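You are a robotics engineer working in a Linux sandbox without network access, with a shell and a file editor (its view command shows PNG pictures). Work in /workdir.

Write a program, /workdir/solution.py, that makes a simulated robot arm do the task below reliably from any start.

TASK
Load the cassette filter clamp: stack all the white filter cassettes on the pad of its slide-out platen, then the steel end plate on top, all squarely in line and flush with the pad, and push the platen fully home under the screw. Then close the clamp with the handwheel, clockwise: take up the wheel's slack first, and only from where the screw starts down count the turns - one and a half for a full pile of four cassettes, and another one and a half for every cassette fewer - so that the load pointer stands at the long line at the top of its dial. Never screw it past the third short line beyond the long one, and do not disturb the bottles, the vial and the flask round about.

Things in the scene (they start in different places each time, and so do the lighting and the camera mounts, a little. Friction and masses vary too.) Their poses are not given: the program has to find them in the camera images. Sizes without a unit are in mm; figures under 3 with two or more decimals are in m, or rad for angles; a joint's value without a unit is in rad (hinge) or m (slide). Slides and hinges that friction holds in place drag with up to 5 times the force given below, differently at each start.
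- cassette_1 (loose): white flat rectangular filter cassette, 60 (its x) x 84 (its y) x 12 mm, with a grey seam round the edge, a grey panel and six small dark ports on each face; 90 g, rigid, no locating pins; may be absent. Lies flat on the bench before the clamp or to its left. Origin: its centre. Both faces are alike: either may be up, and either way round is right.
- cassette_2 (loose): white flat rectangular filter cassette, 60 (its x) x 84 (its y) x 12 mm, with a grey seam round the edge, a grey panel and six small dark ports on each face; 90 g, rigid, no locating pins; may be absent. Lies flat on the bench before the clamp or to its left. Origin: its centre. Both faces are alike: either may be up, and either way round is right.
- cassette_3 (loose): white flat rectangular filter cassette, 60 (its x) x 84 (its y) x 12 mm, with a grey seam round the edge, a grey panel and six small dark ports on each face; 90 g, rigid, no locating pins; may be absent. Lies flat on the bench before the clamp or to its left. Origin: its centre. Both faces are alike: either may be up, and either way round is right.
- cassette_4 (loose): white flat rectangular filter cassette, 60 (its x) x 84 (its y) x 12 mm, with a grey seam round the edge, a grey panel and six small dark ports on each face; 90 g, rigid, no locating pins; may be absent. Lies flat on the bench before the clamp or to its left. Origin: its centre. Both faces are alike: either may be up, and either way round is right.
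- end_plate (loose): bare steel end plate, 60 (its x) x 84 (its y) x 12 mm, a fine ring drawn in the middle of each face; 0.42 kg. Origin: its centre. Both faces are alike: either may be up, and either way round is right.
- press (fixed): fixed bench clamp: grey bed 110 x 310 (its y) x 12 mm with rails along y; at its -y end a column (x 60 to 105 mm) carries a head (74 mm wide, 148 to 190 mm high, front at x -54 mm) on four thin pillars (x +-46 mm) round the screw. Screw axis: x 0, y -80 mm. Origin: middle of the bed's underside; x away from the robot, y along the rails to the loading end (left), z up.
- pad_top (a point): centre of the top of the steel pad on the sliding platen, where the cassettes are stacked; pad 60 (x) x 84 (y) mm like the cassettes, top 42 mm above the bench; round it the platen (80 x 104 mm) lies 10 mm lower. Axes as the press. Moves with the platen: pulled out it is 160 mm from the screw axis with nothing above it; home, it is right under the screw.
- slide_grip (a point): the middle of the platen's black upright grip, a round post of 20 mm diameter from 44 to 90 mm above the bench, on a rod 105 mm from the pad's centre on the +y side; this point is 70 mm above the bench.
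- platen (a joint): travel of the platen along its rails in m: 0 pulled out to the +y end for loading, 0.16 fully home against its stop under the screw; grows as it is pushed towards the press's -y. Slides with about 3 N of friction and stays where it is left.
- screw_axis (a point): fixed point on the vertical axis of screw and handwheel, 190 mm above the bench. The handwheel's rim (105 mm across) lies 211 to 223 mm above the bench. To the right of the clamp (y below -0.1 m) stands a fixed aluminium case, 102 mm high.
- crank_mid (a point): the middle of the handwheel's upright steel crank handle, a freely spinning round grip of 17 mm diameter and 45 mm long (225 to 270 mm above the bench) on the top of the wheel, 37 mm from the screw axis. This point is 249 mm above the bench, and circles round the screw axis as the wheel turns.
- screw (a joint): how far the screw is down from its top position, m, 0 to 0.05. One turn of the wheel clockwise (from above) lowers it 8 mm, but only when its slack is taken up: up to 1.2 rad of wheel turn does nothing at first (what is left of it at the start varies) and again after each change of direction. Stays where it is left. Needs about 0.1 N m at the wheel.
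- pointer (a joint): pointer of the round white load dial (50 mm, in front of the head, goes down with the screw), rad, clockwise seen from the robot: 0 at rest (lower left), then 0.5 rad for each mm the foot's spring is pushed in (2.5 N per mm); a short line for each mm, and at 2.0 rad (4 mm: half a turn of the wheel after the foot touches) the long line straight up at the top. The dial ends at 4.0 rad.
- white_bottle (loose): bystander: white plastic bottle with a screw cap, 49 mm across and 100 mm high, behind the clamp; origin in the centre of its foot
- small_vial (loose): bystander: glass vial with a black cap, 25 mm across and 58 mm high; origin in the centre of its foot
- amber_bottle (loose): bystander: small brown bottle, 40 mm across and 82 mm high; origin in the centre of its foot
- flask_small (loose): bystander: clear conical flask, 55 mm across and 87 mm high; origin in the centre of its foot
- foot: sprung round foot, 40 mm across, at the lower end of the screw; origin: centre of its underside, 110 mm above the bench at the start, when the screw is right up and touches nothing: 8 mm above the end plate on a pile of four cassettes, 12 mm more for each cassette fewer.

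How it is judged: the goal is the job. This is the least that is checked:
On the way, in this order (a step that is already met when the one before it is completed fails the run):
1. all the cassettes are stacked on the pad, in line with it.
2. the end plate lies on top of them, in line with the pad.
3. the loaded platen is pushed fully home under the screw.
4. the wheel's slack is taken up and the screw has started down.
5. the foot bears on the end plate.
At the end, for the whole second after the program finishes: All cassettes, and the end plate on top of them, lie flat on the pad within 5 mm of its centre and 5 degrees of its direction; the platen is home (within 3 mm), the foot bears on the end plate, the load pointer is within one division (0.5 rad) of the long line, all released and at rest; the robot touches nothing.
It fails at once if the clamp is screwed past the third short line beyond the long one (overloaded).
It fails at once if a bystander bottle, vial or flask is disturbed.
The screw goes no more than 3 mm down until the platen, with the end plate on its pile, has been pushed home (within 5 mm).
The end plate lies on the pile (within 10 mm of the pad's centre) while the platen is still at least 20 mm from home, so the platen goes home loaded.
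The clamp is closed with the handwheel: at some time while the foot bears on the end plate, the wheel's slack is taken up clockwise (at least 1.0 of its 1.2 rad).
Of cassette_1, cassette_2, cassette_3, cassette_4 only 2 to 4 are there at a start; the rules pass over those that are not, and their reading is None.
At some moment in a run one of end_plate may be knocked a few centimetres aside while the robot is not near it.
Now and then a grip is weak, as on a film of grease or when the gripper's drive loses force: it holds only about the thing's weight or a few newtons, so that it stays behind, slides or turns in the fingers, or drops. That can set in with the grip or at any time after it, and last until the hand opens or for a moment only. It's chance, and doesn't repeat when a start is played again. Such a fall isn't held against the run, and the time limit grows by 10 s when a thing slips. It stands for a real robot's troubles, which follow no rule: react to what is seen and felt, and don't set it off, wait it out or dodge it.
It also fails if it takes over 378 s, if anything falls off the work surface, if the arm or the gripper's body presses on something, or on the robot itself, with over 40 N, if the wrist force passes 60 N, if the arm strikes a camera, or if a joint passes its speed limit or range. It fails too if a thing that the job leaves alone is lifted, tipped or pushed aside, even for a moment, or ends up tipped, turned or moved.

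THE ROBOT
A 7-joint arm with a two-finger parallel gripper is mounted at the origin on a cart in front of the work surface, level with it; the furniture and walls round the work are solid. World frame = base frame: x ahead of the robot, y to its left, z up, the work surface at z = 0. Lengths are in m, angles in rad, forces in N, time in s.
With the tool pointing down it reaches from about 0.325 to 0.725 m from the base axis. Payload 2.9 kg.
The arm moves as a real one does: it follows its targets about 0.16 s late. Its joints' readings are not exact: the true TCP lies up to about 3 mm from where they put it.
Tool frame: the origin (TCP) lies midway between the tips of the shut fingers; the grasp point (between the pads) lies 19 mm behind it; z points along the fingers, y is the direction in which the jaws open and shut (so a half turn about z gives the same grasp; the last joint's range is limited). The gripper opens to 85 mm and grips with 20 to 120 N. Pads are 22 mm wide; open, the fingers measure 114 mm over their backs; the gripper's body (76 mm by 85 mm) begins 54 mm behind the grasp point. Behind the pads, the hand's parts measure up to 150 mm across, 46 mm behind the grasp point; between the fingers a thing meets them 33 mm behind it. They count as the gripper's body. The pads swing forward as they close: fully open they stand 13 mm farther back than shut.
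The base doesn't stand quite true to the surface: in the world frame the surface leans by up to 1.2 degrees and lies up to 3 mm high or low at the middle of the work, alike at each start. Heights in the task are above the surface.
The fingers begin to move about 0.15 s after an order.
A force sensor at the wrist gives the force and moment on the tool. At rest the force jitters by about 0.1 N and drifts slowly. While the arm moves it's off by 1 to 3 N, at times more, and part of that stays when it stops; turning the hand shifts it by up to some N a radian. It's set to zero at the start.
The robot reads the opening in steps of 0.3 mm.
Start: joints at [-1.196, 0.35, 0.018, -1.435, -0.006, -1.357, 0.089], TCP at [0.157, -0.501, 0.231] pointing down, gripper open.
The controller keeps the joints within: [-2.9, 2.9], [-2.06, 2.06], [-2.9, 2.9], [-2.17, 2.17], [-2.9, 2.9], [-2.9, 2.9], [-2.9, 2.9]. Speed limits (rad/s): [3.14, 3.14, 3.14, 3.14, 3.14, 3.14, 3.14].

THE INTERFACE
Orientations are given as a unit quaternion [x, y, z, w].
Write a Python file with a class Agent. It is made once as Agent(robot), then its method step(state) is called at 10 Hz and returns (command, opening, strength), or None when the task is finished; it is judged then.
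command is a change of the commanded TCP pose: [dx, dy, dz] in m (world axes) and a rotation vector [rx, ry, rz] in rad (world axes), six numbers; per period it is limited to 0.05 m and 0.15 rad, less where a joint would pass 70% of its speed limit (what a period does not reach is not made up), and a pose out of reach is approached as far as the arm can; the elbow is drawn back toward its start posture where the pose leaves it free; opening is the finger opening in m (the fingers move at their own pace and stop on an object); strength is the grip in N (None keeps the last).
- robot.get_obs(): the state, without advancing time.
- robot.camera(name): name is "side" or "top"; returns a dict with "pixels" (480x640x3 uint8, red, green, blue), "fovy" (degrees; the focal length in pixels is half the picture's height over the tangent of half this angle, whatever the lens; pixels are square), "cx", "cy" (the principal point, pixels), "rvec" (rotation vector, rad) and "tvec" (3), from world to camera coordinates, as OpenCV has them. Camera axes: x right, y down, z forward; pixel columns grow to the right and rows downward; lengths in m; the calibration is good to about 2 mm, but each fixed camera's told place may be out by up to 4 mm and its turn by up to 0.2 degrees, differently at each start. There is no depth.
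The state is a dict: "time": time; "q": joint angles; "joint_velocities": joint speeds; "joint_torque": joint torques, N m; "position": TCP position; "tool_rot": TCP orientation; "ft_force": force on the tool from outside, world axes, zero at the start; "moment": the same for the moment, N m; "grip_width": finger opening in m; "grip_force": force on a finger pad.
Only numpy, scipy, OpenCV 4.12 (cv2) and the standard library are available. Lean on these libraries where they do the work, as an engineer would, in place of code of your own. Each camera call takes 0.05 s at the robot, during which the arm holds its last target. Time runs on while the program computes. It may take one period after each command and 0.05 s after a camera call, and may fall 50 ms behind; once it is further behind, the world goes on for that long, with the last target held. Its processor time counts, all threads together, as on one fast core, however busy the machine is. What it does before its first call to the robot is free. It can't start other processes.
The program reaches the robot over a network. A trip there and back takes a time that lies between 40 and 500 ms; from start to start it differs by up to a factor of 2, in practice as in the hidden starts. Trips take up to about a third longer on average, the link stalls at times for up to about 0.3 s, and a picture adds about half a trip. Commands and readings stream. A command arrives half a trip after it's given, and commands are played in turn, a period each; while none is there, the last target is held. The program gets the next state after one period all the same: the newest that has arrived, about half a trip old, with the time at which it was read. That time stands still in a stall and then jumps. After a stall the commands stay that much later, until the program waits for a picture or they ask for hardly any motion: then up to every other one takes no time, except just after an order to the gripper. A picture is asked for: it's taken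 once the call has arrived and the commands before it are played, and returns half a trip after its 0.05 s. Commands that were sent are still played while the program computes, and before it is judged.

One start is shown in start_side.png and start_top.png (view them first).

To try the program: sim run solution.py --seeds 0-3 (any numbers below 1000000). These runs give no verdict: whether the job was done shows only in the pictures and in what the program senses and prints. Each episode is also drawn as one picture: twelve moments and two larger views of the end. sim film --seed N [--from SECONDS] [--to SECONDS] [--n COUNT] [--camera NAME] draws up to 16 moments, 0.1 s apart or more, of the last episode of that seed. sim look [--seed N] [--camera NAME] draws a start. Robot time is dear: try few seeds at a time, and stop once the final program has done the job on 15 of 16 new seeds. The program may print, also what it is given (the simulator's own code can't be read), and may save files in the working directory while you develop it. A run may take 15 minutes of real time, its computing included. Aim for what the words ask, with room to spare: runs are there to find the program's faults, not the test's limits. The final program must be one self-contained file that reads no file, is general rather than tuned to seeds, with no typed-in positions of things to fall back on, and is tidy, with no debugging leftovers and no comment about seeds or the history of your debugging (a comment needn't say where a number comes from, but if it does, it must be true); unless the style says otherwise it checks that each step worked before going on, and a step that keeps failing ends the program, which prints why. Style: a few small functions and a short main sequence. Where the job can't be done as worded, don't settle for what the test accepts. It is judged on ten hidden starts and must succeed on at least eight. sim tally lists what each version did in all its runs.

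View /workdir/start_side.png

View /workdir/start_top.png

```bash
cd /workdir; ls -la; sim --help; sim run --help; sim look --help; sim film --help; nproc; python3 -c "import cv2,scipy,numpy;print(cv2.__version__,scipy.__version__,numpy.__version__)"; python3 -c "import matplotlib"
```

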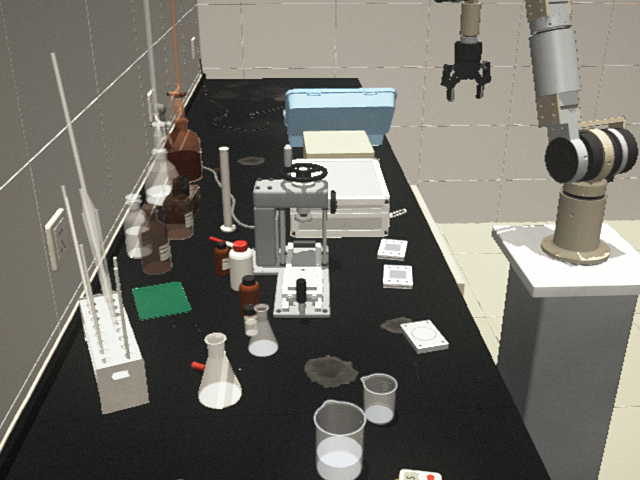

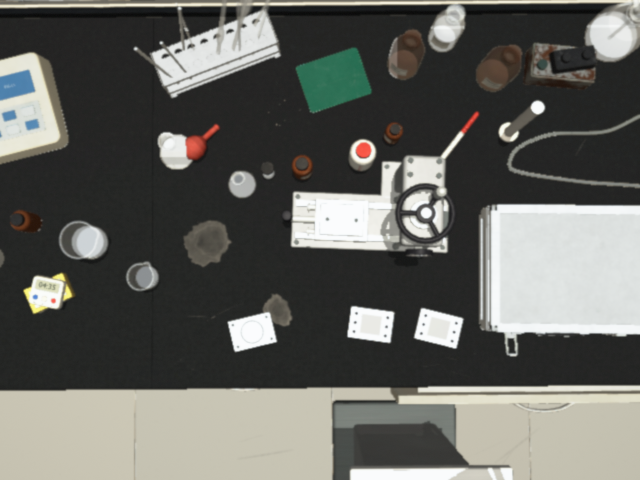

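```text
total 868
drwxr-xr-x  3 agent agent   4096 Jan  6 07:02 .
drwxr-xr-x 23 root  root    4096 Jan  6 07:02 ..
drwxr-xr-x  2 agent agent   4096 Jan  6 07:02 pics
-rw-r--r--  1 agent agent 546876 Jan  1  1970 start_side.png
-rw-r--r--  1 agent agent 323762 Jan  1  1970 start_top.png
usage: sim [-h] {run,look,film,tally} ...

positional arguments:
  {run,look,film,tally}

options:
  -h, --help            show this help message and exit
usage: sim run [-h] [--seeds SEEDS] [--film] program

positional arguments:
  program

options:
  -h, --help     show this help message and exit
  --seeds SEEDS
  --film
usage: sim look [-h] [--seed SEED] [--camera CAMERA]

options:
  -h, --help       show this help message and exit
  --seed SEED
  --camera CAMERA
usage: sim film [-h] [--seed SEED] [--from START] [--to STOP] [--n N]
                [--camera CAMERA]

options:
  -h, --help       show this help message and exit
  --seed SEED
  --from START
  --to STOP
  --n N
  --camera CAMERA
4
4.12.0 1.16.1 2.3.5
Traceback (most recent call last):
  File "<string>", line 1, in <module>
    import matplotlib
ModuleNotFoundError: No module named 'matplotlib'
```

```bash
cd /workdir; sim look --seed 1; sim look --seed 2 --camera top; ls -la pics; sim tally
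cat > probe.py <<'E'
import numpy as np, pickle, time
class Agent:
    def __init__(s, robot):
        s.r=robot
    def step(s, st):
        print(st)
        d={}
        for n in ('top','side'):
            d[n]=s.r.camera(n)
            print(n,{k:v for k,v in d[n].items() if k!='pixels'}, s.r.get_obs()['time'])
        pickle.dump(d,open('/workdir/data/start_%d.pkl'%int(time.time()*1000),'wb'))
        return None
E
mkdir -p data; sim run probe.py --seeds 0-1; ls data pics
```

```text
picture: /workdir/pics/look_1.png
picture: /workdir/pics/look_2.png
total 880
drwxr-xr-x 2 agent agent   4096 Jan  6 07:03 .
drwxr-xr-x 3 agent agent   4096 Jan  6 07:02 ..
-rw-r--r-- 1 agent agent 550482 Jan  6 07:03 look_1.png
-rw-r--r-- 1 agent agent 336023 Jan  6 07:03 look_2.png
no runs yet
seed 0: ran (1.82 s)
  peaks (forces smoothed over 0.04 s; joint_speed as a share of its limit): {'wrist_N': 0.42, 'joint_speed': 0.01}
  printed:
    {'time': 0.0, 'q': array([-1.19220906e+00,  3.49814171e-01,  2.22710708e-02, -1.44119042e+00,
           -1.18881423e-03, -1.35849365e+00,  9.09245687e-02]), 'joint_velocities': array([ 0.00789111, -0.00066171,  0.00090178, -0.0003918 ,  0.00517612,
            0.00157457,  0.00038097]), 'joint_torque': array([-5.84684565e-01, -3.47959389e+01, -1.71828864e+00,  1.21925131e+01,
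           -1.14518732e+00,  3.74059799e-02,  1.49886866e-02]), 'position': array([ 0.16137503, -0.49655126,  0.2283405 ]), 'tool_rot': array([ 0.80745678, -0.58990489, -0.00169123, -0.00478694]), 'ft_force': array([0., 0., 0.]), 'moment': array([-0.00348258, -0.00225266, -0.00523835]), 'grip_force': 0.0, 'grip_width': 0.085536}
    top {'fovy': 36.045681992933154, 'cx': 316.7093991407125, 'cy': 245.39692534165547, 'rvec': array([ 2.18723284, -2.17892826,  0.05632099]), 'tvec': array([0.23154737, 0.60986853, 1.43118571])} 0.1833
    side {'fovy': 38.535674989428394, 'cx': 321.907661390875, 'cy': 232.3351755061498, 'rvec': array([ 0.08175755,  2.6405981 , -1.69858957]), 'tvec': array([0.57734397, 0.03595071, 1.59969806])} 0.45
seed 1: ran (1.87 s)
  peaks (forces smoothed over 0.04 s; joint_speed as a share of its limit): {'wrist_N': 0.42, 'joint_speed': 0.01}
  printed:
    {'time': 0.0, 'q': array([-1.19218301e+00,  3.49838047e-01,  2.22347382e-02, -1.44121636e+00,
           -1.18145469e-03, -1.35842474e+00,  9.08730738e-02]), 'joint_velocities': array([ 0.00801758, -0.0003405 ,  0.00255191,  0.00035643,  0.00528469,
            0.00091806,  0.00062876]), 'joint_torque': array([-5.82499768e-01, -3.47796819e+01, -1.71047333e+00,  1.22118652e+01,
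           -1.13070582e+00,  4.36497938e-02,  1.47341462e-02]), 'position': array([ 0.16137669, -0.49655989,  0.22831907]), 'tool_rot': array([ 0.80746908, -0.58988812, -0.00168423, -0.00478011]), 'ft_force': array([0., 0., 0.]), 'moment': array([ 0.00516926, -0.01182702,  0.00349914]), 'grip_force': 0.0, 'grip_width': 0.085536}
    top {'fovy': 36.045681992933154, 'cx': 316.7093991407125, 'cy': 245.39692534165547, 'rvec': array([ 2.17712701, -2.22005801,  0.03591847]), 'tvec': array([0.22433423, 0.57124498, 1.44426735])} 0.2083
    side {'fovy': 38.535674989428394, 'cx': 321.907661390875, 'cy': 232.3351755061498, 'rvec': array([ 0.09574508,  2.64695193, -1.66582128]), 'tvec': array([0.57016697, 0.02219429, 1.62396874])} 0.475
2 run
data:
start_1799219027849.pkl
start_1799219029685.pkl

pics:
look_1.png
look_2.png
```

```bash
cd /workdir; sed -i 's/^        print(st)//; s/^            print.*//' probe.py; sim run probe.py --seeds 2-11 | grep seed; cd data; i=0; for f in start_17*.pkl; do mv $f s$i.pkl; i=$((i+1)); done; cd ..
cat > v.py <<'E'
import pickle,cv2,numpy as np
T=[];S=[]
for i in range(12):
    d=pickle.load(open(f'data/s{i}.pkl','rb'))
    T.append(d['top']['pixels'][110:400,130:530]);S.append(d['side']['pixels'][120:410,150:550])
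    for n in d:
        R=cv2.Rodrigues(d[n]['rvec'])[0];print(i,n,(-R.T@d[n]['tvec']).round(3),end=' ')
    print()
for n,L in(('T',T),('S',S)):
    cv2.imwrite(f'pics/{n}.png',np.vstack([np.hstack(L[i:i+4]) for i in (0,4,8)])[...,::-1])
d=pickle.load(open(f'data/s0.pkl','rb'))
cv2.imwrite('pics/a.png',cv2.resize(d['top']['pixels'][130:370,210:490,::-1],None,fx=5,fy=5,interpolation=cv2.INTER_CUBIC))
cv2.imwrite('pics/b.png',cv2.resize(d['side']['pixels'][130:370,200:480,::-1],None,fx=5,fy=5,interpolation=cv2.INTER_CUBIC))
E
python3 v.py
```

View /workdir/pics/T.png

View /workdir/pics/S.png

View /workdir/pics/a.png

View /workdir/pics/b.png

```text
seed 2: ran (1.87 s)
seed 3: ran (1.91 s)
seed 4: ran (2.04 s)
seed 5: ran (2.05 s)
seed 6: ran (1.77 s)
seed 7: ran (1.78 s)
seed 8: ran (1.76 s)
seed 9: ran (2.03 s)
seed 10: ran (1.86 s)
seed 11: ran (1.72 s)
0 top [0.519 0.205 1.467] 0 side [0.638 1.419 0.736] 
1 top [0.516 0.216 1.47 ] 1 side [0.621 1.414 0.713] 
2 top [0.503 0.198 1.493] 2 side [0.643 1.413 0.731] 
3 top [0.518 0.197 1.489] 3 side [0.621 1.41  0.726] 
4 top [0.494 0.203 1.493] 4 side [0.651 1.409 0.721] 
5 top [0.521 0.203 1.464] 5 side [0.627 1.421 0.736] 
6 top [0.503 0.184 1.493] 6 side [0.624 1.407 0.735] 
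7 top [0.493 0.211 1.483] 7 side [0.65  1.423 0.729] 
8 top [0.521 0.215 1.463] 8 side [0.623 1.394 0.705] 
9 top [0.49  0.197 1.489] 9 side [0.64  1.394 0.72 ] 
10 top [0.506 0.201 1.497] 10 side [0.636 1.433 0.711] 
11 top [0.496 0.202 1.464] 11 side [0.626 1.412 0.715]
```

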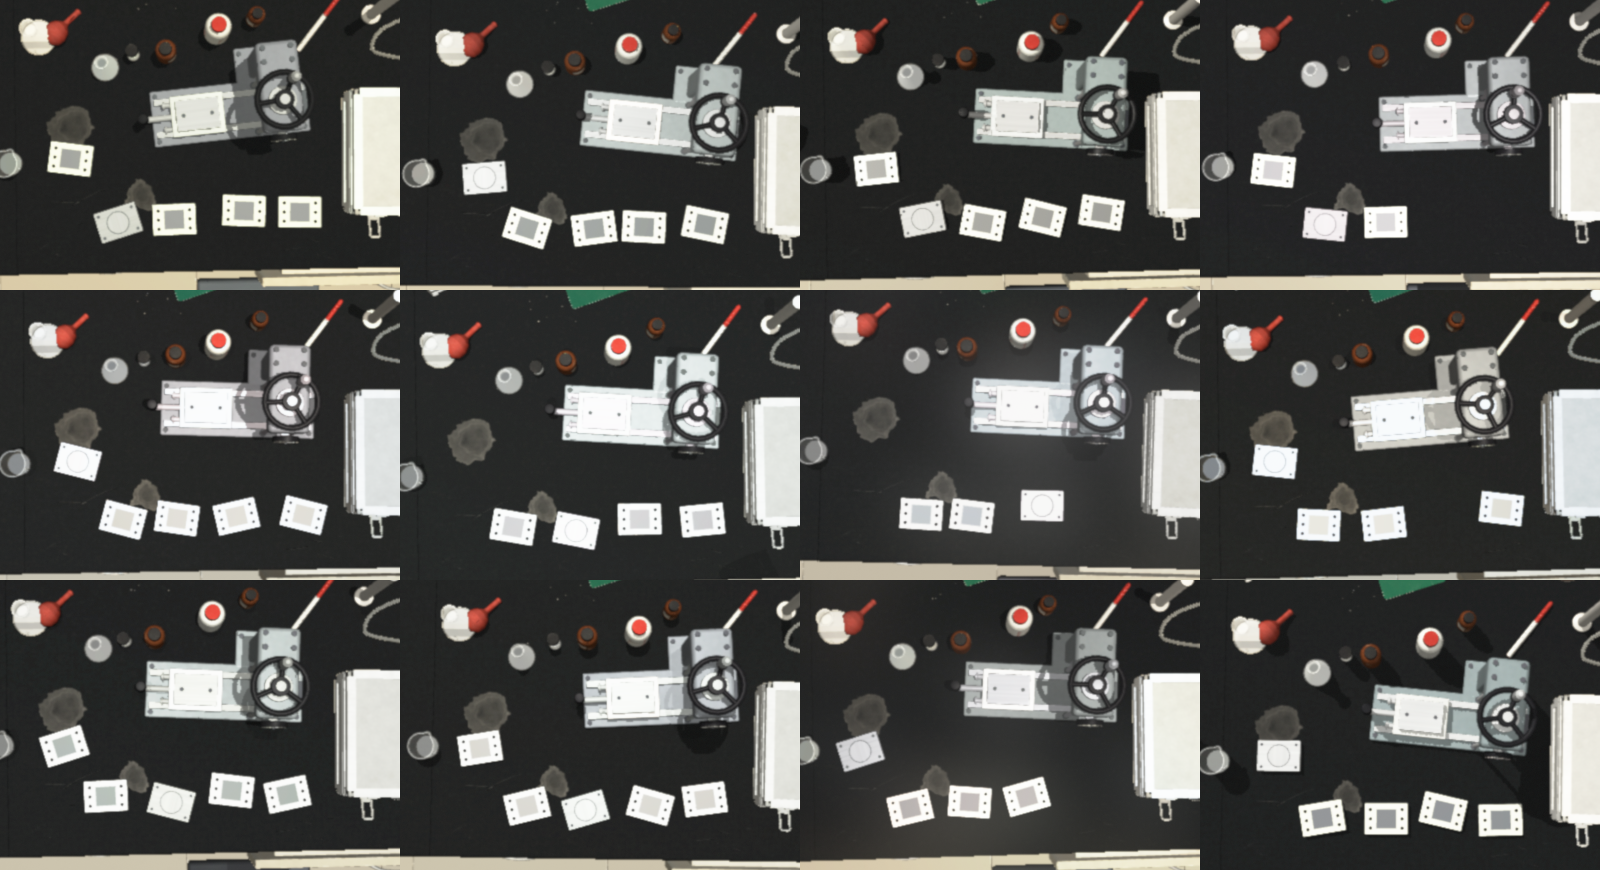

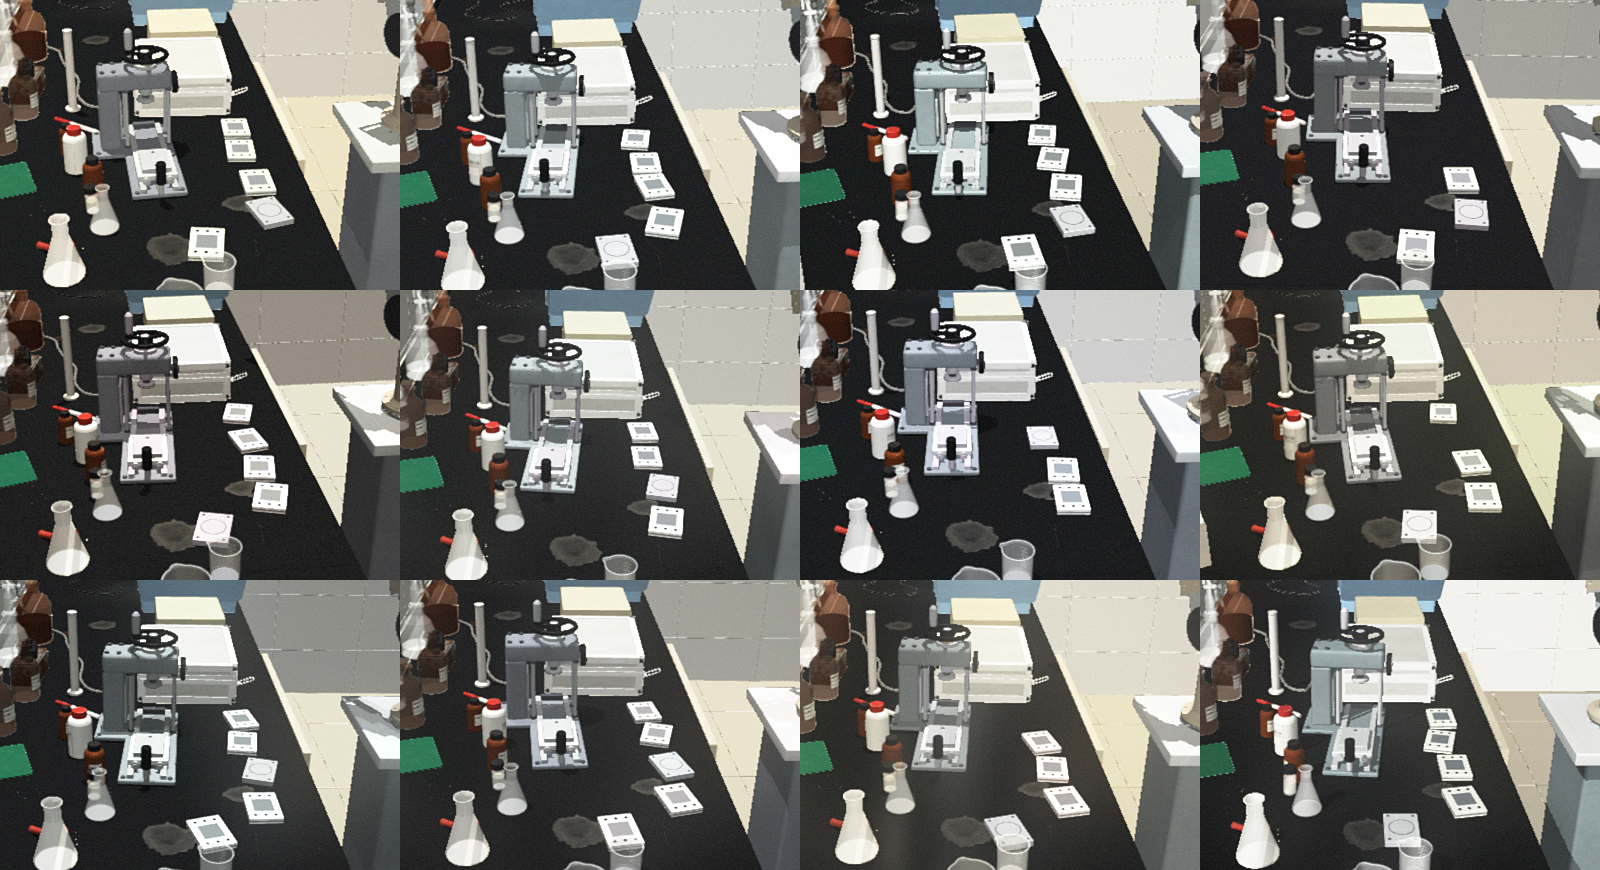

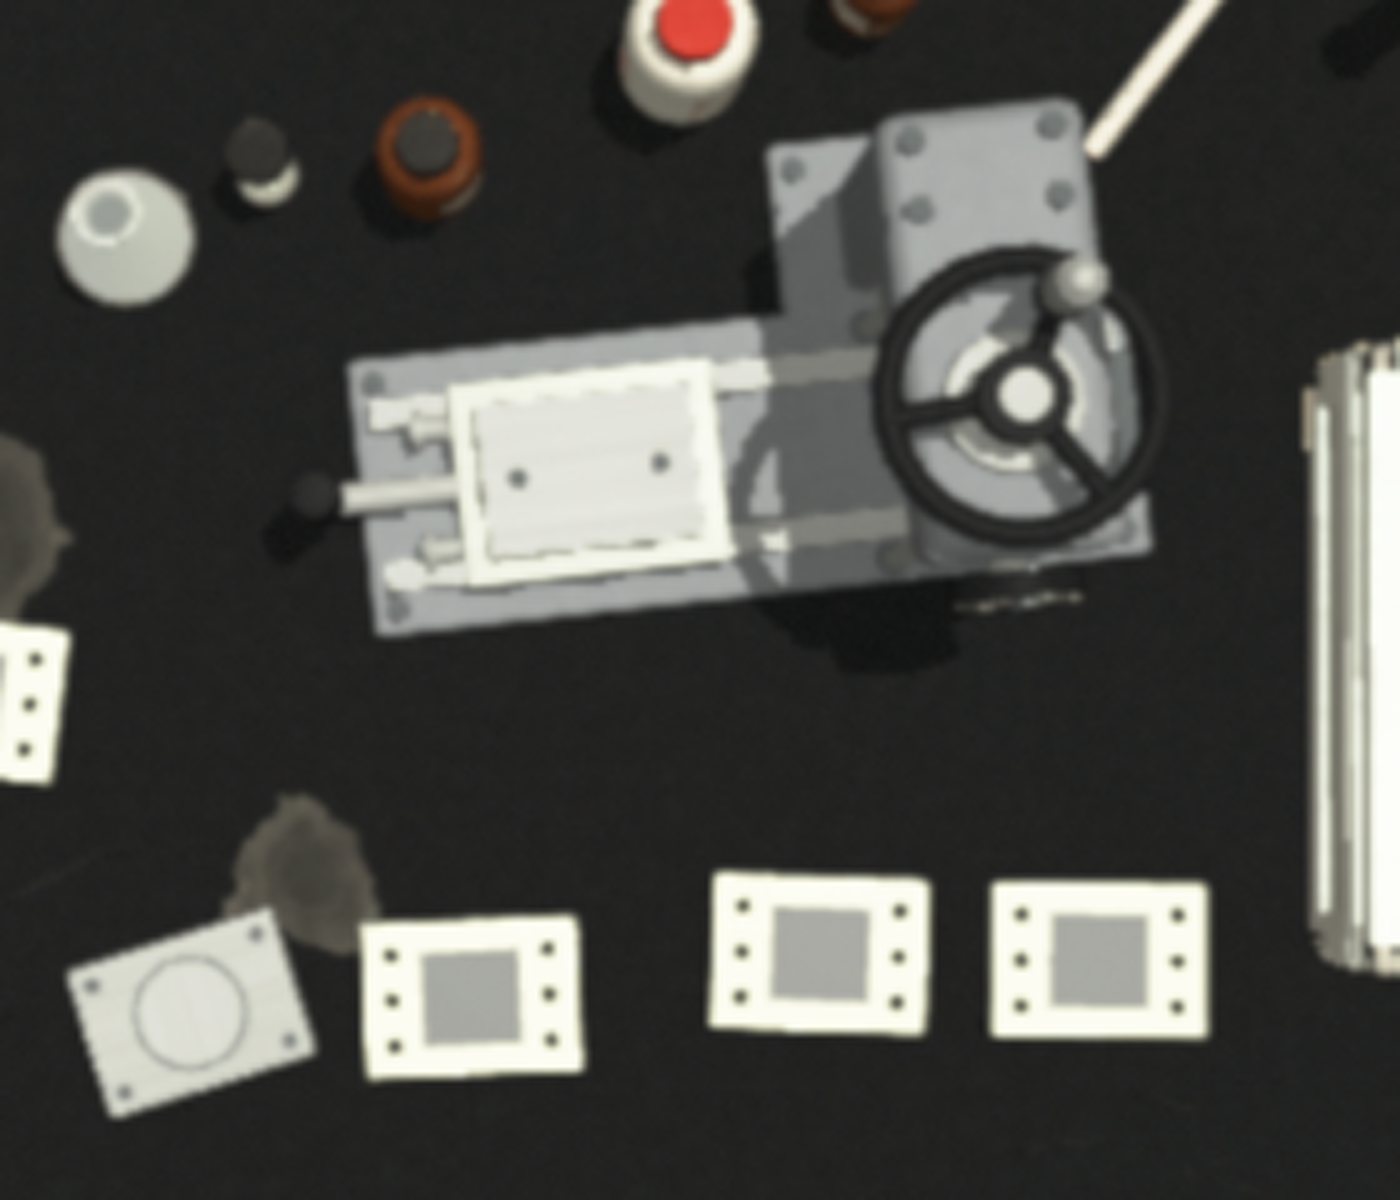

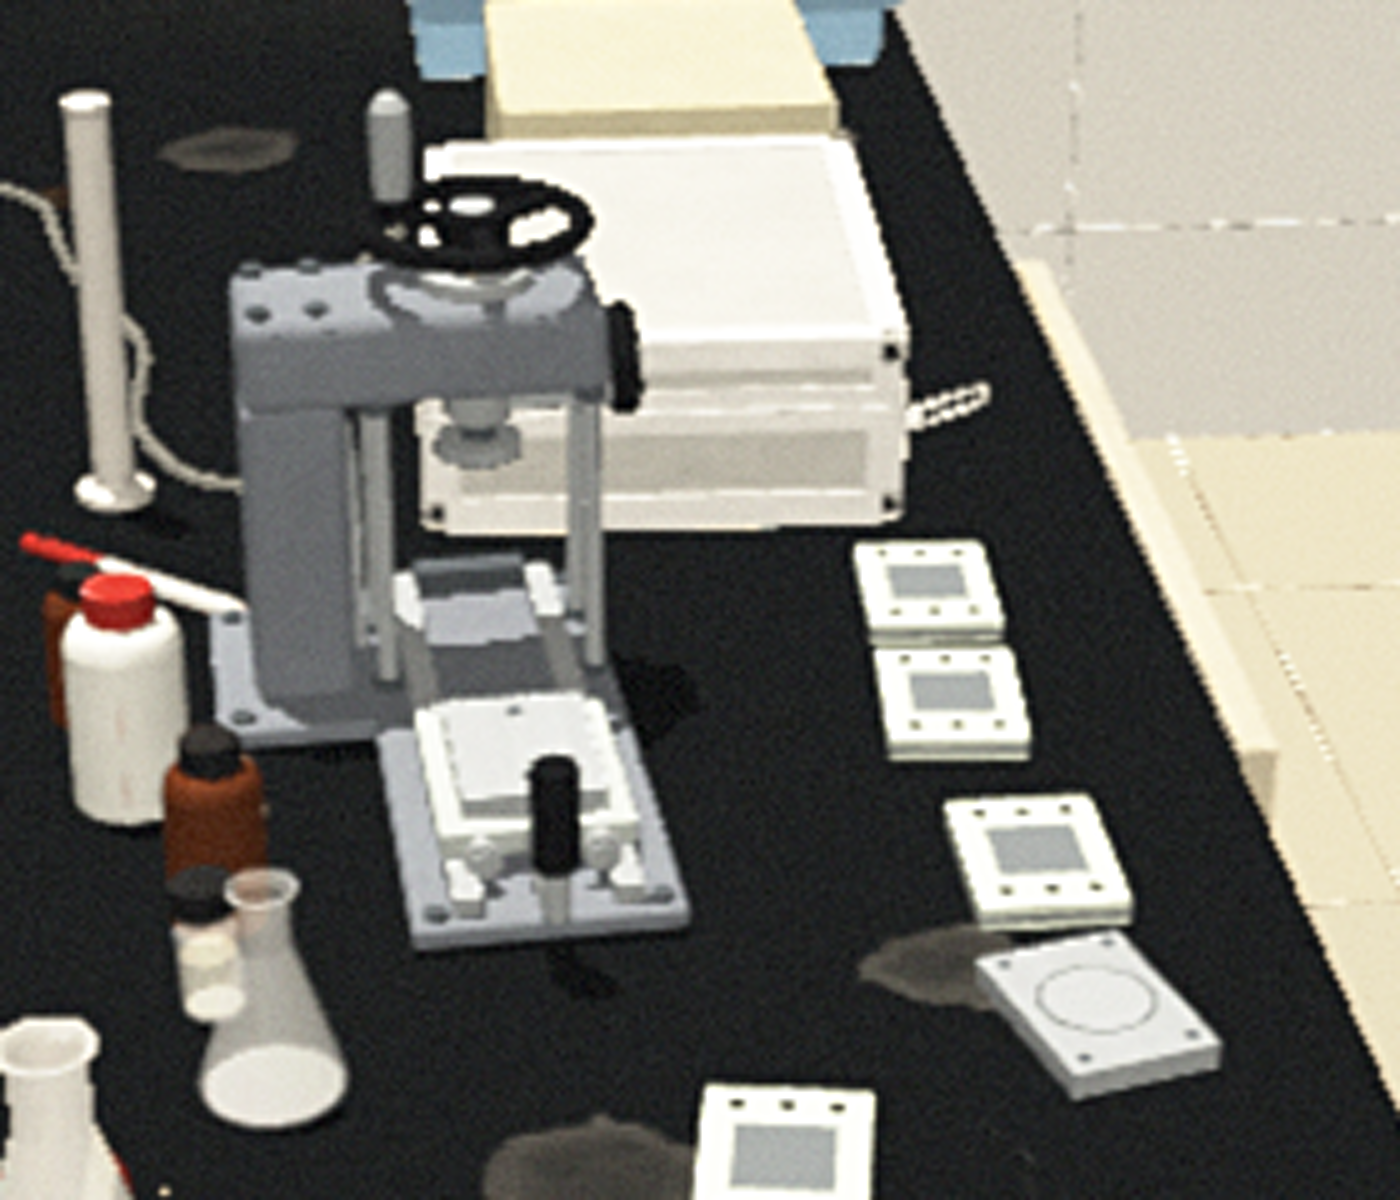

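```bash
cd /workdir; cat > u.py <<'E'
import pickle,cv2,numpy as np
def proj(c,P):
    R=cv2.Rodrigues(c['rvec'])[0];f=240/np.tan(np.radians(c['fovy'])/2)
    Q=np.asarray(P)@R.T+c['tvec'];return np.stack([f*Q[...,0]/Q[...,2]+c['cx'],f*Q[...,1]/Q[...,2]+c['cy']],-1)
def back(c,uv,z):
    R=cv2.Rodrigues(c['rvec'])[0];f=240/np.tan(np.radians(c['fovy'])/2);o=-R.T@c['tvec']
    d=R.T@np.array([(uv[0]-c['cx'])/f,(uv[1]-c['cy'])/f,1]);return o+d*(z-o[2])/d[2]
def rect(c,x,y,yaw,z,hx,hy,res=.0005):
    a,b=np.meshgrid(np.arange(hx,-hx-1e-9,-res),np.arange(hy,-hy-1e-9,-res),indexing='ij')
    P=np.stack([x+a*np.cos(yaw)-b*np.sin(yaw),y+a*np.sin(yaw)+b*np.cos(yaw),0*a+z],-1)
    return cv2.remap(c['pixels'],proj(c,P).astype('f4'),None,cv2.INTER_CUBIC)
def load(i): return pickle.load(open(f'data/s{i}.pkl','rb'))
E
cat > v.py <<'E'
from u import *
C=[];P=[]
for i in range(12):
    c=load(i)['top'];im=rect(c,.45,.2,0,.012,.2,.35,.001);g=im.min(2)
    for k in cv2.findContours((g>140).astype('u1'),cv2.RETR_EXTERNAL,cv2.CHAIN_APPROX_NONE)[0]:
        (u,v),(w,h),a=cv2.minAreaRect(k)
        if 4500<w*h<6000:
            if w<h:w,h,a=h,w,a-90
            x,y=.65-v/1e3,.55-u/1e3;r=rect(c,x,y,-np.radians(a),.012,.04,.05,.00025)
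            print(i,round(x,3),round(y,3),round(w,1),round(h,1),round(-a,1))
            (C if r[160,90:95].min()<170 and r[160,80:100].min()<r[160,60].min()-60 else P).append(r)
cv2.imwrite('pics/a.png',np.hstack([np.mean(C,0),np.mean(P,0)]).astype('u1')[...,::-1]);print(len(C),len(P))
L=[rect(load(i)['top'],.57,.1,0,.042,.12,.21,.0008) for i in range(12)]
cv2.imwrite('pics/b.png',np.vstack([np.hstack(L[i:i+3]) for i in (0,3,6,9)])[...,::-1])
E
python3 v.py
```

View /workdir/pics/a.png

View /workdir/pics/b.png

```text
0 0.412 0.242 85.1 61.0 1.2
0 0.408 0.352 84.2 60.0 16.8
0 0.422 -0.005 84.4 60.7 -1.1
0 0.426 0.104 85.2 61.4 -2.7
0 0.535 0.444 85.8 61.9 -8.1
1 0.431 0.122 86.0 61.7 -3.2
1 0.427 0.22 86.4 61.9 7.9
1 0.428 0.352 86.1 62.0 -17.2
1 0.436 0.002 85.7 61.8 -11.3
1 0.526 0.437 85.9 61.4 5.0
2 0.419 0.236 86.1 62.0 -12.1
2 0.426 0.116 85.9 61.7 -15.1
2 0.43 0.356 84.7 60.5 9.5
2 0.433 -0.002 85.7 61.9 -10.9
2 0.533 0.447 87.0 62.8 4.4
3 0.412 0.349 85.3 61.0 -6.3
3 0.416 0.228 86.0 62.0 -0.0
3 0.522 0.452 86.9 62.9 -7.1
4 0.416 0.242 86.7 62.0 -9.2
4 0.418 0.123 85.9 61.8 11.7
4 0.415 0.35 86.2 62.4 -15.4
4 0.417 -0.01 85.4 62.0 -15.3
4 0.533 0.439 86.1 61.7 -15.3
5 0.412 0.239 85.9 61.4 -12.7
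5 0.425 -0.009 85.6 62.0 3.7
5 0.423 0.361 86.3 62.3 -11.0
5 0.431 0.114 86.0 62.0 -0.0
6 0.409 0.34 85.7 61.8 -1.9
6 0.408 0.239 86.6 62.1 -5.5
6 0.432 0.1 85.0 61.0 -0.0
7 0.41 0.222 86.3 61.9 4.9
7 0.411 0.352 85.8 62.0 -4.4
7 0.433 -0.012 85.7 61.9 -8.5
7 0.539 0.436 86.3 62.3 -7.5
8 0.415 0.229 84.7 60.9 -15.5
8 0.429 0.357 86.5 62.0 1.6
8 0.426 0.001 85.7 61.8 11.3
8 0.436 0.11 86.1 62.0 -7.6
8 0.528 0.437 86.4 62.6 17.4
9 0.413 0.24 85.2 61.2 16.7
9 0.419 0.356 86.4 62.3 14.3
9 0.423 0.111 85.9 61.8 -15.1
9 0.437 0.003 85.7 61.9 8.1
9 0.533 0.453 86.7 62.6 9.9
10 0.411 0.358 86.4 62.2 11.9
10 0.419 0.238 86.6 62.2 -5.6
10 0.426 0.124 86.1 62.1 14.0
10 0.527 0.455 84.7 60.6 16.1
11 0.415 0.224 84.0 61.0 -0.0
11 0.415 0.001 85.8 61.6 1.5
11 0.415 0.349 86.0 61.9 10.2
11 0.431 0.113 85.5 61.9 -13.0
11 0.536 0.437 85.0 60.0 -0.0
1 52
```

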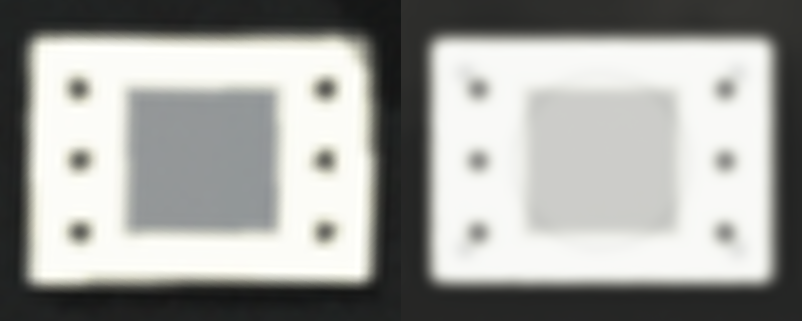

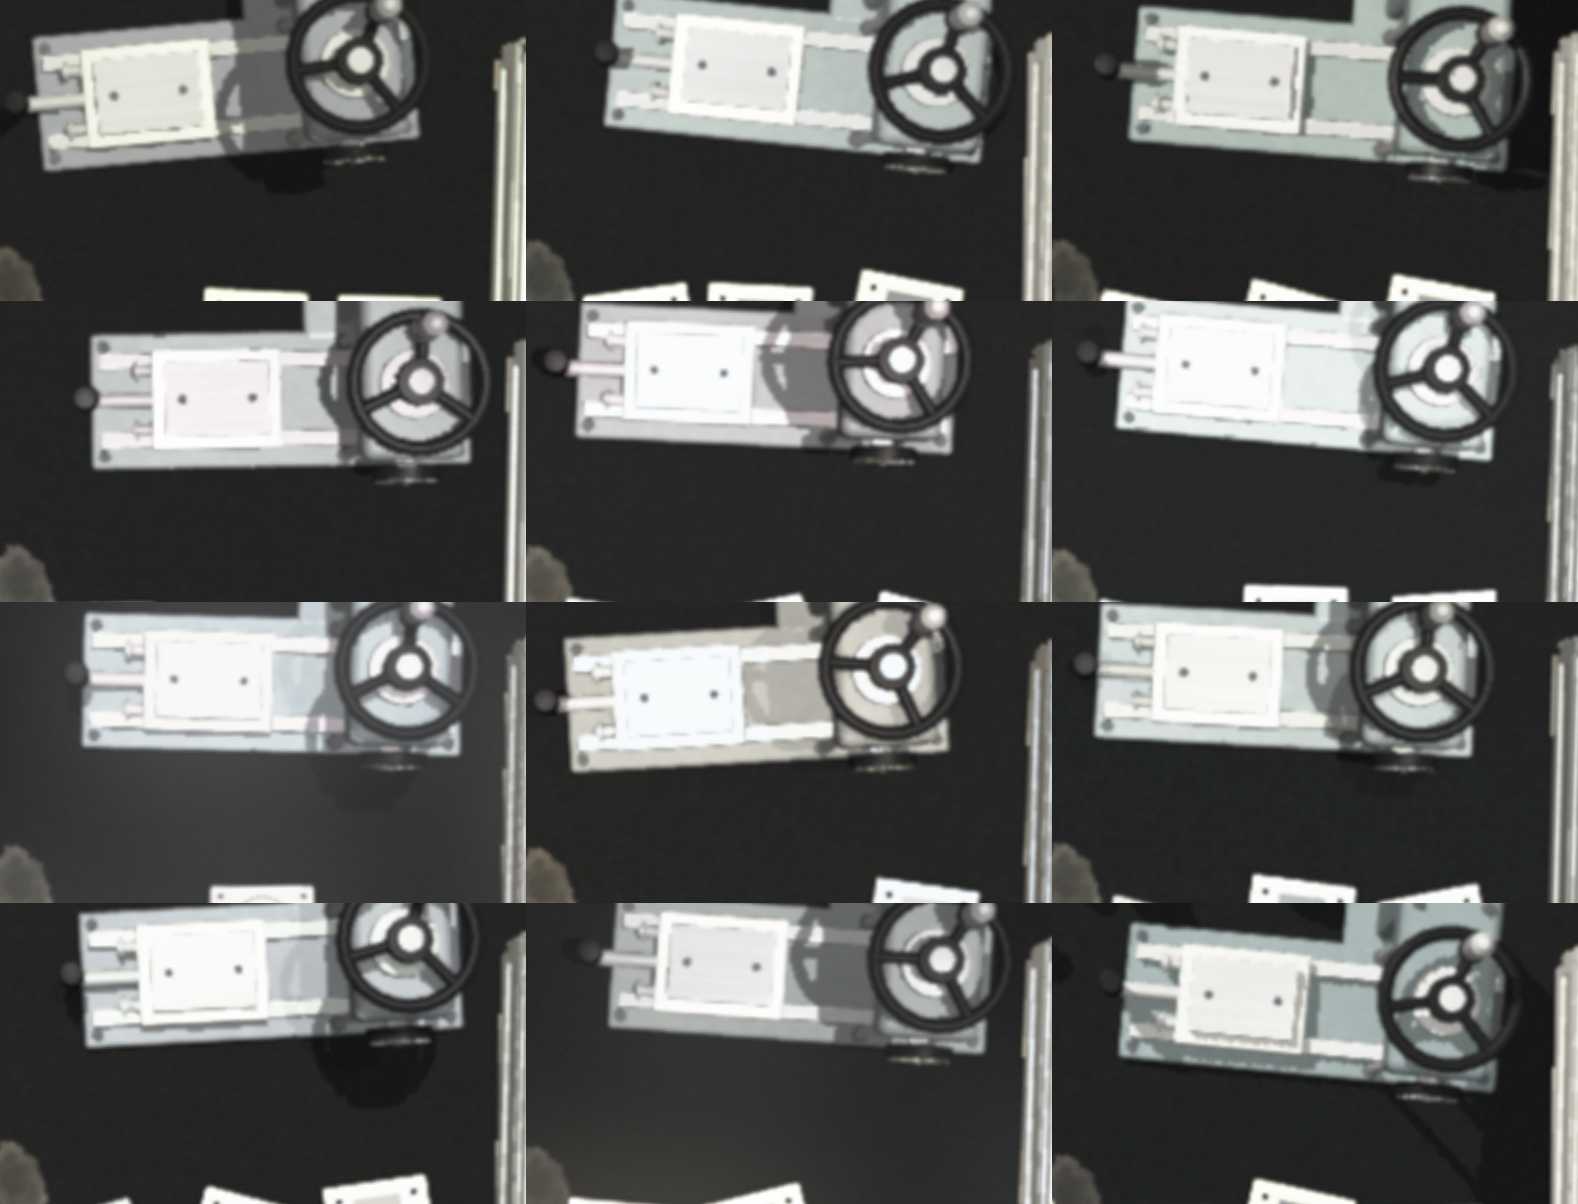

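```bash
cd /workdir; cat > v.py <<'E'
from u import *
from scipy import ndimage as ni
def dots(c):
    g=c['pixels'].mean(2).astype('f4')
    cl=cv2.morphologyEx(g,cv2.MORPH_CLOSE,np.ones((5,5)))
    # darker than every point of a ring round it
    k=np.zeros((7,7),'u1');cv2.circle(k,(3,3),3,1,1)
    ring=cv2.erode(g,k)
    d=(ring-g)/np.maximum(ring,60)
    pk=(d>.06)&(g==cv2.erode(g,np.ones((3,3))))&(ring>70)
    out=[]
    for v,u in np.argwhere(pk[3:-3,3:-3])+3:
        w=np.clip(ring[v,u]-g[v-2:v+3,u-2:u+3],0,None);m=ni.center_of_mass(w)
        out.append((u-2+m[1],v-2+m[0],d[v,u]))
    return np.array(out)
L=[];
for i in range(12):
    c=load(i)['top'];D=dots(c);im=cv2.resize(c['pixels'],None,fx=2,fy=2,interpolation=cv2.INTER_CUBIC)
    for u,v,d in D: cv2.circle(im,(int(u*2+1),int(v*2+1)),4,(255,0,0) if d>.15 else (0,0,255),1)
    L.append(im[300:740,320:980])
    im=rect(c,.45,.2,0,.012,.2,.35,.001);g=im.min(2)
    W=np.array([back(c,p,.012) for p in D])
    for k in cv2.findContours((g>140).astype('u1'),cv2.RETR_EXTERNAL,cv2.CHAIN_APPROX_NONE)[0]:
        (u,v),(w,h),a=cv2.minAreaRect(k)
        if 4500<w*h<6000:
            if w<h:w,h,a=h,w,a-90
            x,y=.65-v/1e3,.55-u/1e3;a=-np.radians(a)
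            q=(W[:,:2]-[x,y])@np.array([[np.cos(a),-np.sin(a)],[np.sin(a),np.cos(a)]])*1e3
            m=(abs(q)<[30,42]).all(1)
            qq=q[m&(abs(q[:,1])>26)]
            print(i,round(x,2),round(y,2),m.sum(),len(qq),abs(qq[abs(qq[:,0])>9]).mean(0).round(1),D[m,2].round(2))
cv2.imwrite('pics/b.png',np.vstack([np.hstack(L[i:i+3]) for i in (0,3,6,9)])[...,::-1])
E
python3 v.py
```

View /workdir/pics/b.png

```text
0 0.41 0.24 6 6 [17.9 30.8] [0.54 0.47 0.46 0.52 0.43 0.46]
0 0.41 0.35 4 4 [21.9 34. ] [0.25 0.29 0.17 0.21]
0 0.42 -0.01 6 6 [18.  30.6] [0.49 0.5  0.46 0.55 0.5  0.57]
0 0.43 0.1 6 6 [17.9 30.8] [0.5  0.46 0.55 0.54 0.49 0.58]
0 0.53 0.44 6 6 [18.  31.1] [0.37 0.42 0.43 0.37 0.48 0.43]
1 0.43 0.12 6 6 [17.9 30.9] [0.43 0.49 0.51 0.47 0.47 0.45]
1 0.43 0.22 6 6 [17.9 30.8] [0.55 0.56 0.53 0.51 0.48 0.48]
1 0.43 0.35 6 6 [17.9 31. ] [0.49 0.45 0.44 0.47 0.38 0.54]
1 0.44 0.0 6 6 [17.8 30.8] [0.56 0.5  0.52 0.49 0.47 0.46]
1 0.53 0.44 4 4 [22.  34.1] [0.3  0.28 0.3  0.32]
2 0.42 0.24 6 6 [17.9 30.9] [0.43 0.51 0.46 0.46 0.46 0.54]
2 0.43 0.12 6 6 [17.9 30.8] [0.45 0.46 0.46 0.46 0.51 0.47]
2 0.43 0.36 4 4 [22.  34.1] [0.21 0.24 0.3  0.22]
2 0.43 -0.0 6 6 [17.9 30.8] [0.5  0.53 0.5  0.41 0.39 0.48]
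2 0.53 0.45 6 6 [18.  31.1] [0.49 0.34 0.5  0.42 0.5  0.45]
3 0.41 0.35 4 4 [22.  33.9] [0.23 0.24 0.22 0.28]
3 0.42 0.23 6 6 [17.9 31. ] [0.3  0.32 0.31 0.4  0.37 0.42]
3 0.52 0.45 6 6 [18.  31.1] [0.37 0.41 0.37 0.4  0.41 0.39]
4 0.42 0.24 6 6 [17.9 30.8] [0.38 0.42 0.42 0.44 0.4  0.35]
4 0.42 0.12 6 6 [17.9 30.8] [0.4  0.38 0.38 0.4  0.43 0.45]
4 0.41 0.35 6 6 [17.9 30.9] [0.4  0.33 0.33 0.41 0.46 0.45]
4 0.42 -0.01 6 6 [17.8 30.7] [0.42 0.42 0.45 0.38 0.4  0.43]
4 0.53 0.44 4 4 [21.9 34.1] [0.22 0.18 0.22 0.27]
5 0.41 0.24 4 4 [21.9 33.9] [0.26 0.19 0.23 0.17]
5 0.42 -0.01 6 6 [17.8 30.7] [0.54 0.48 0.54 0.44 0.48 0.46]
5 0.42 0.36 6 6 [17.8 30.9] [0.46 0.5  0.5  0.48 0.43 0.45]
5 0.43 0.11 6 6 [17.8 30.7] [0.45 0.43 0.44 0.41 0.45 0.46]
6 0.41 0.34 6 6 [17.9 31. ] [0.5  0.45 0.49 0.49 0.47 0.42]
6 0.41 0.24 6 6 [17.9 30.9] [0.41 0.43 0.42 0.4  0.4  0.37]
6 0.43 0.1 4 4 [21.9 33.9] [0.27 0.25 0.21 0.14]
7 0.41 0.22 6 6 [17.9 30.9] [0.42 0.44 0.42 0.43 0.43 0.41]
7 0.41 0.35 6 6 [18. 31.] [0.43 0.42 0.38 0.37 0.47 0.38]
7 0.43 -0.01 6 6 [17.9 30.7] [0.42 0.42 0.42 0.42 0.4  0.42]
7 0.54 0.44 4 4 [22. 34.] [0.23 0.24 0.26 0.29]
8 0.41 0.23 4 4 [21.9 33.9] [0.28 0.21 0.24 0.26]
8 0.43 0.36 6 6 [17.9 31. ] [0.42 0.44 0.49 0.34 0.43 0.46]
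8 0.43 0.0 6 6 [17.8 30.7] [0.4  0.44 0.43 0.47 0.43 0.45]
8 0.44 0.11 6 6 [17.9 30.8] [0.46 0.43 0.42 0.44 0.38 0.48]
8 0.53 0.44 6 6 [18. 31.] [0.46 0.48 0.5  0.42 0.43 0.41]
9 0.41 0.24 4 4 [22. 34.] [0.3  0.24 0.2  0.27]
9 0.42 0.36 6 6 [18.  30.9] [0.41 0.38 0.44 0.46 0.46 0.44]
9 0.42 0.11 6 6 [17.9 30.7] [0.47 0.51 0.44 0.44 0.42 0.42]
9 0.44 0.0 6 6 [17.9 30.8] [0.44 0.5  0.52 0.53 0.52 0.51]
9 0.53 0.45 6 6 [17.9 31. ] [0.39 0.45 0.4  0.48 0.48 0.44]
10 0.41 0.36 6 6 [17.9 31. ] [0.39 0.33 0.49 0.38 0.45 0.43]
10 0.42 0.24 6 6 [17.9 30.9] [0.37 0.41 0.4  0.39 0.41 0.43]
10 0.43 0.12 6 6 [17.8 30.8] [0.42 0.47 0.44 0.36 0.4  0.41]
10 0.53 0.46 4 4 [21.8 34.1] [0.19 0.23 0.32 0.21]
11 0.41 0.22 6 6 [18.  30.9] [0.59 0.5  0.52 0.44 0.51 0.49]
11 0.41 0.0 6 6 [17.9 30.8] [0.6  0.51 0.53 0.47 0.58 0.43]
11 0.42 0.35 6 6 [17.8 31. ] [0.56 0.52 0.54 0.54 0.57 0.48]
11 0.43 0.11 6 6 [17.9 30.8] [0.48 0.47 0.5  0.48 0.52 0.48]
11 0.54 0.44 4 4 [22.  34.1] [0.31 0.26 0.3  0.34]
```

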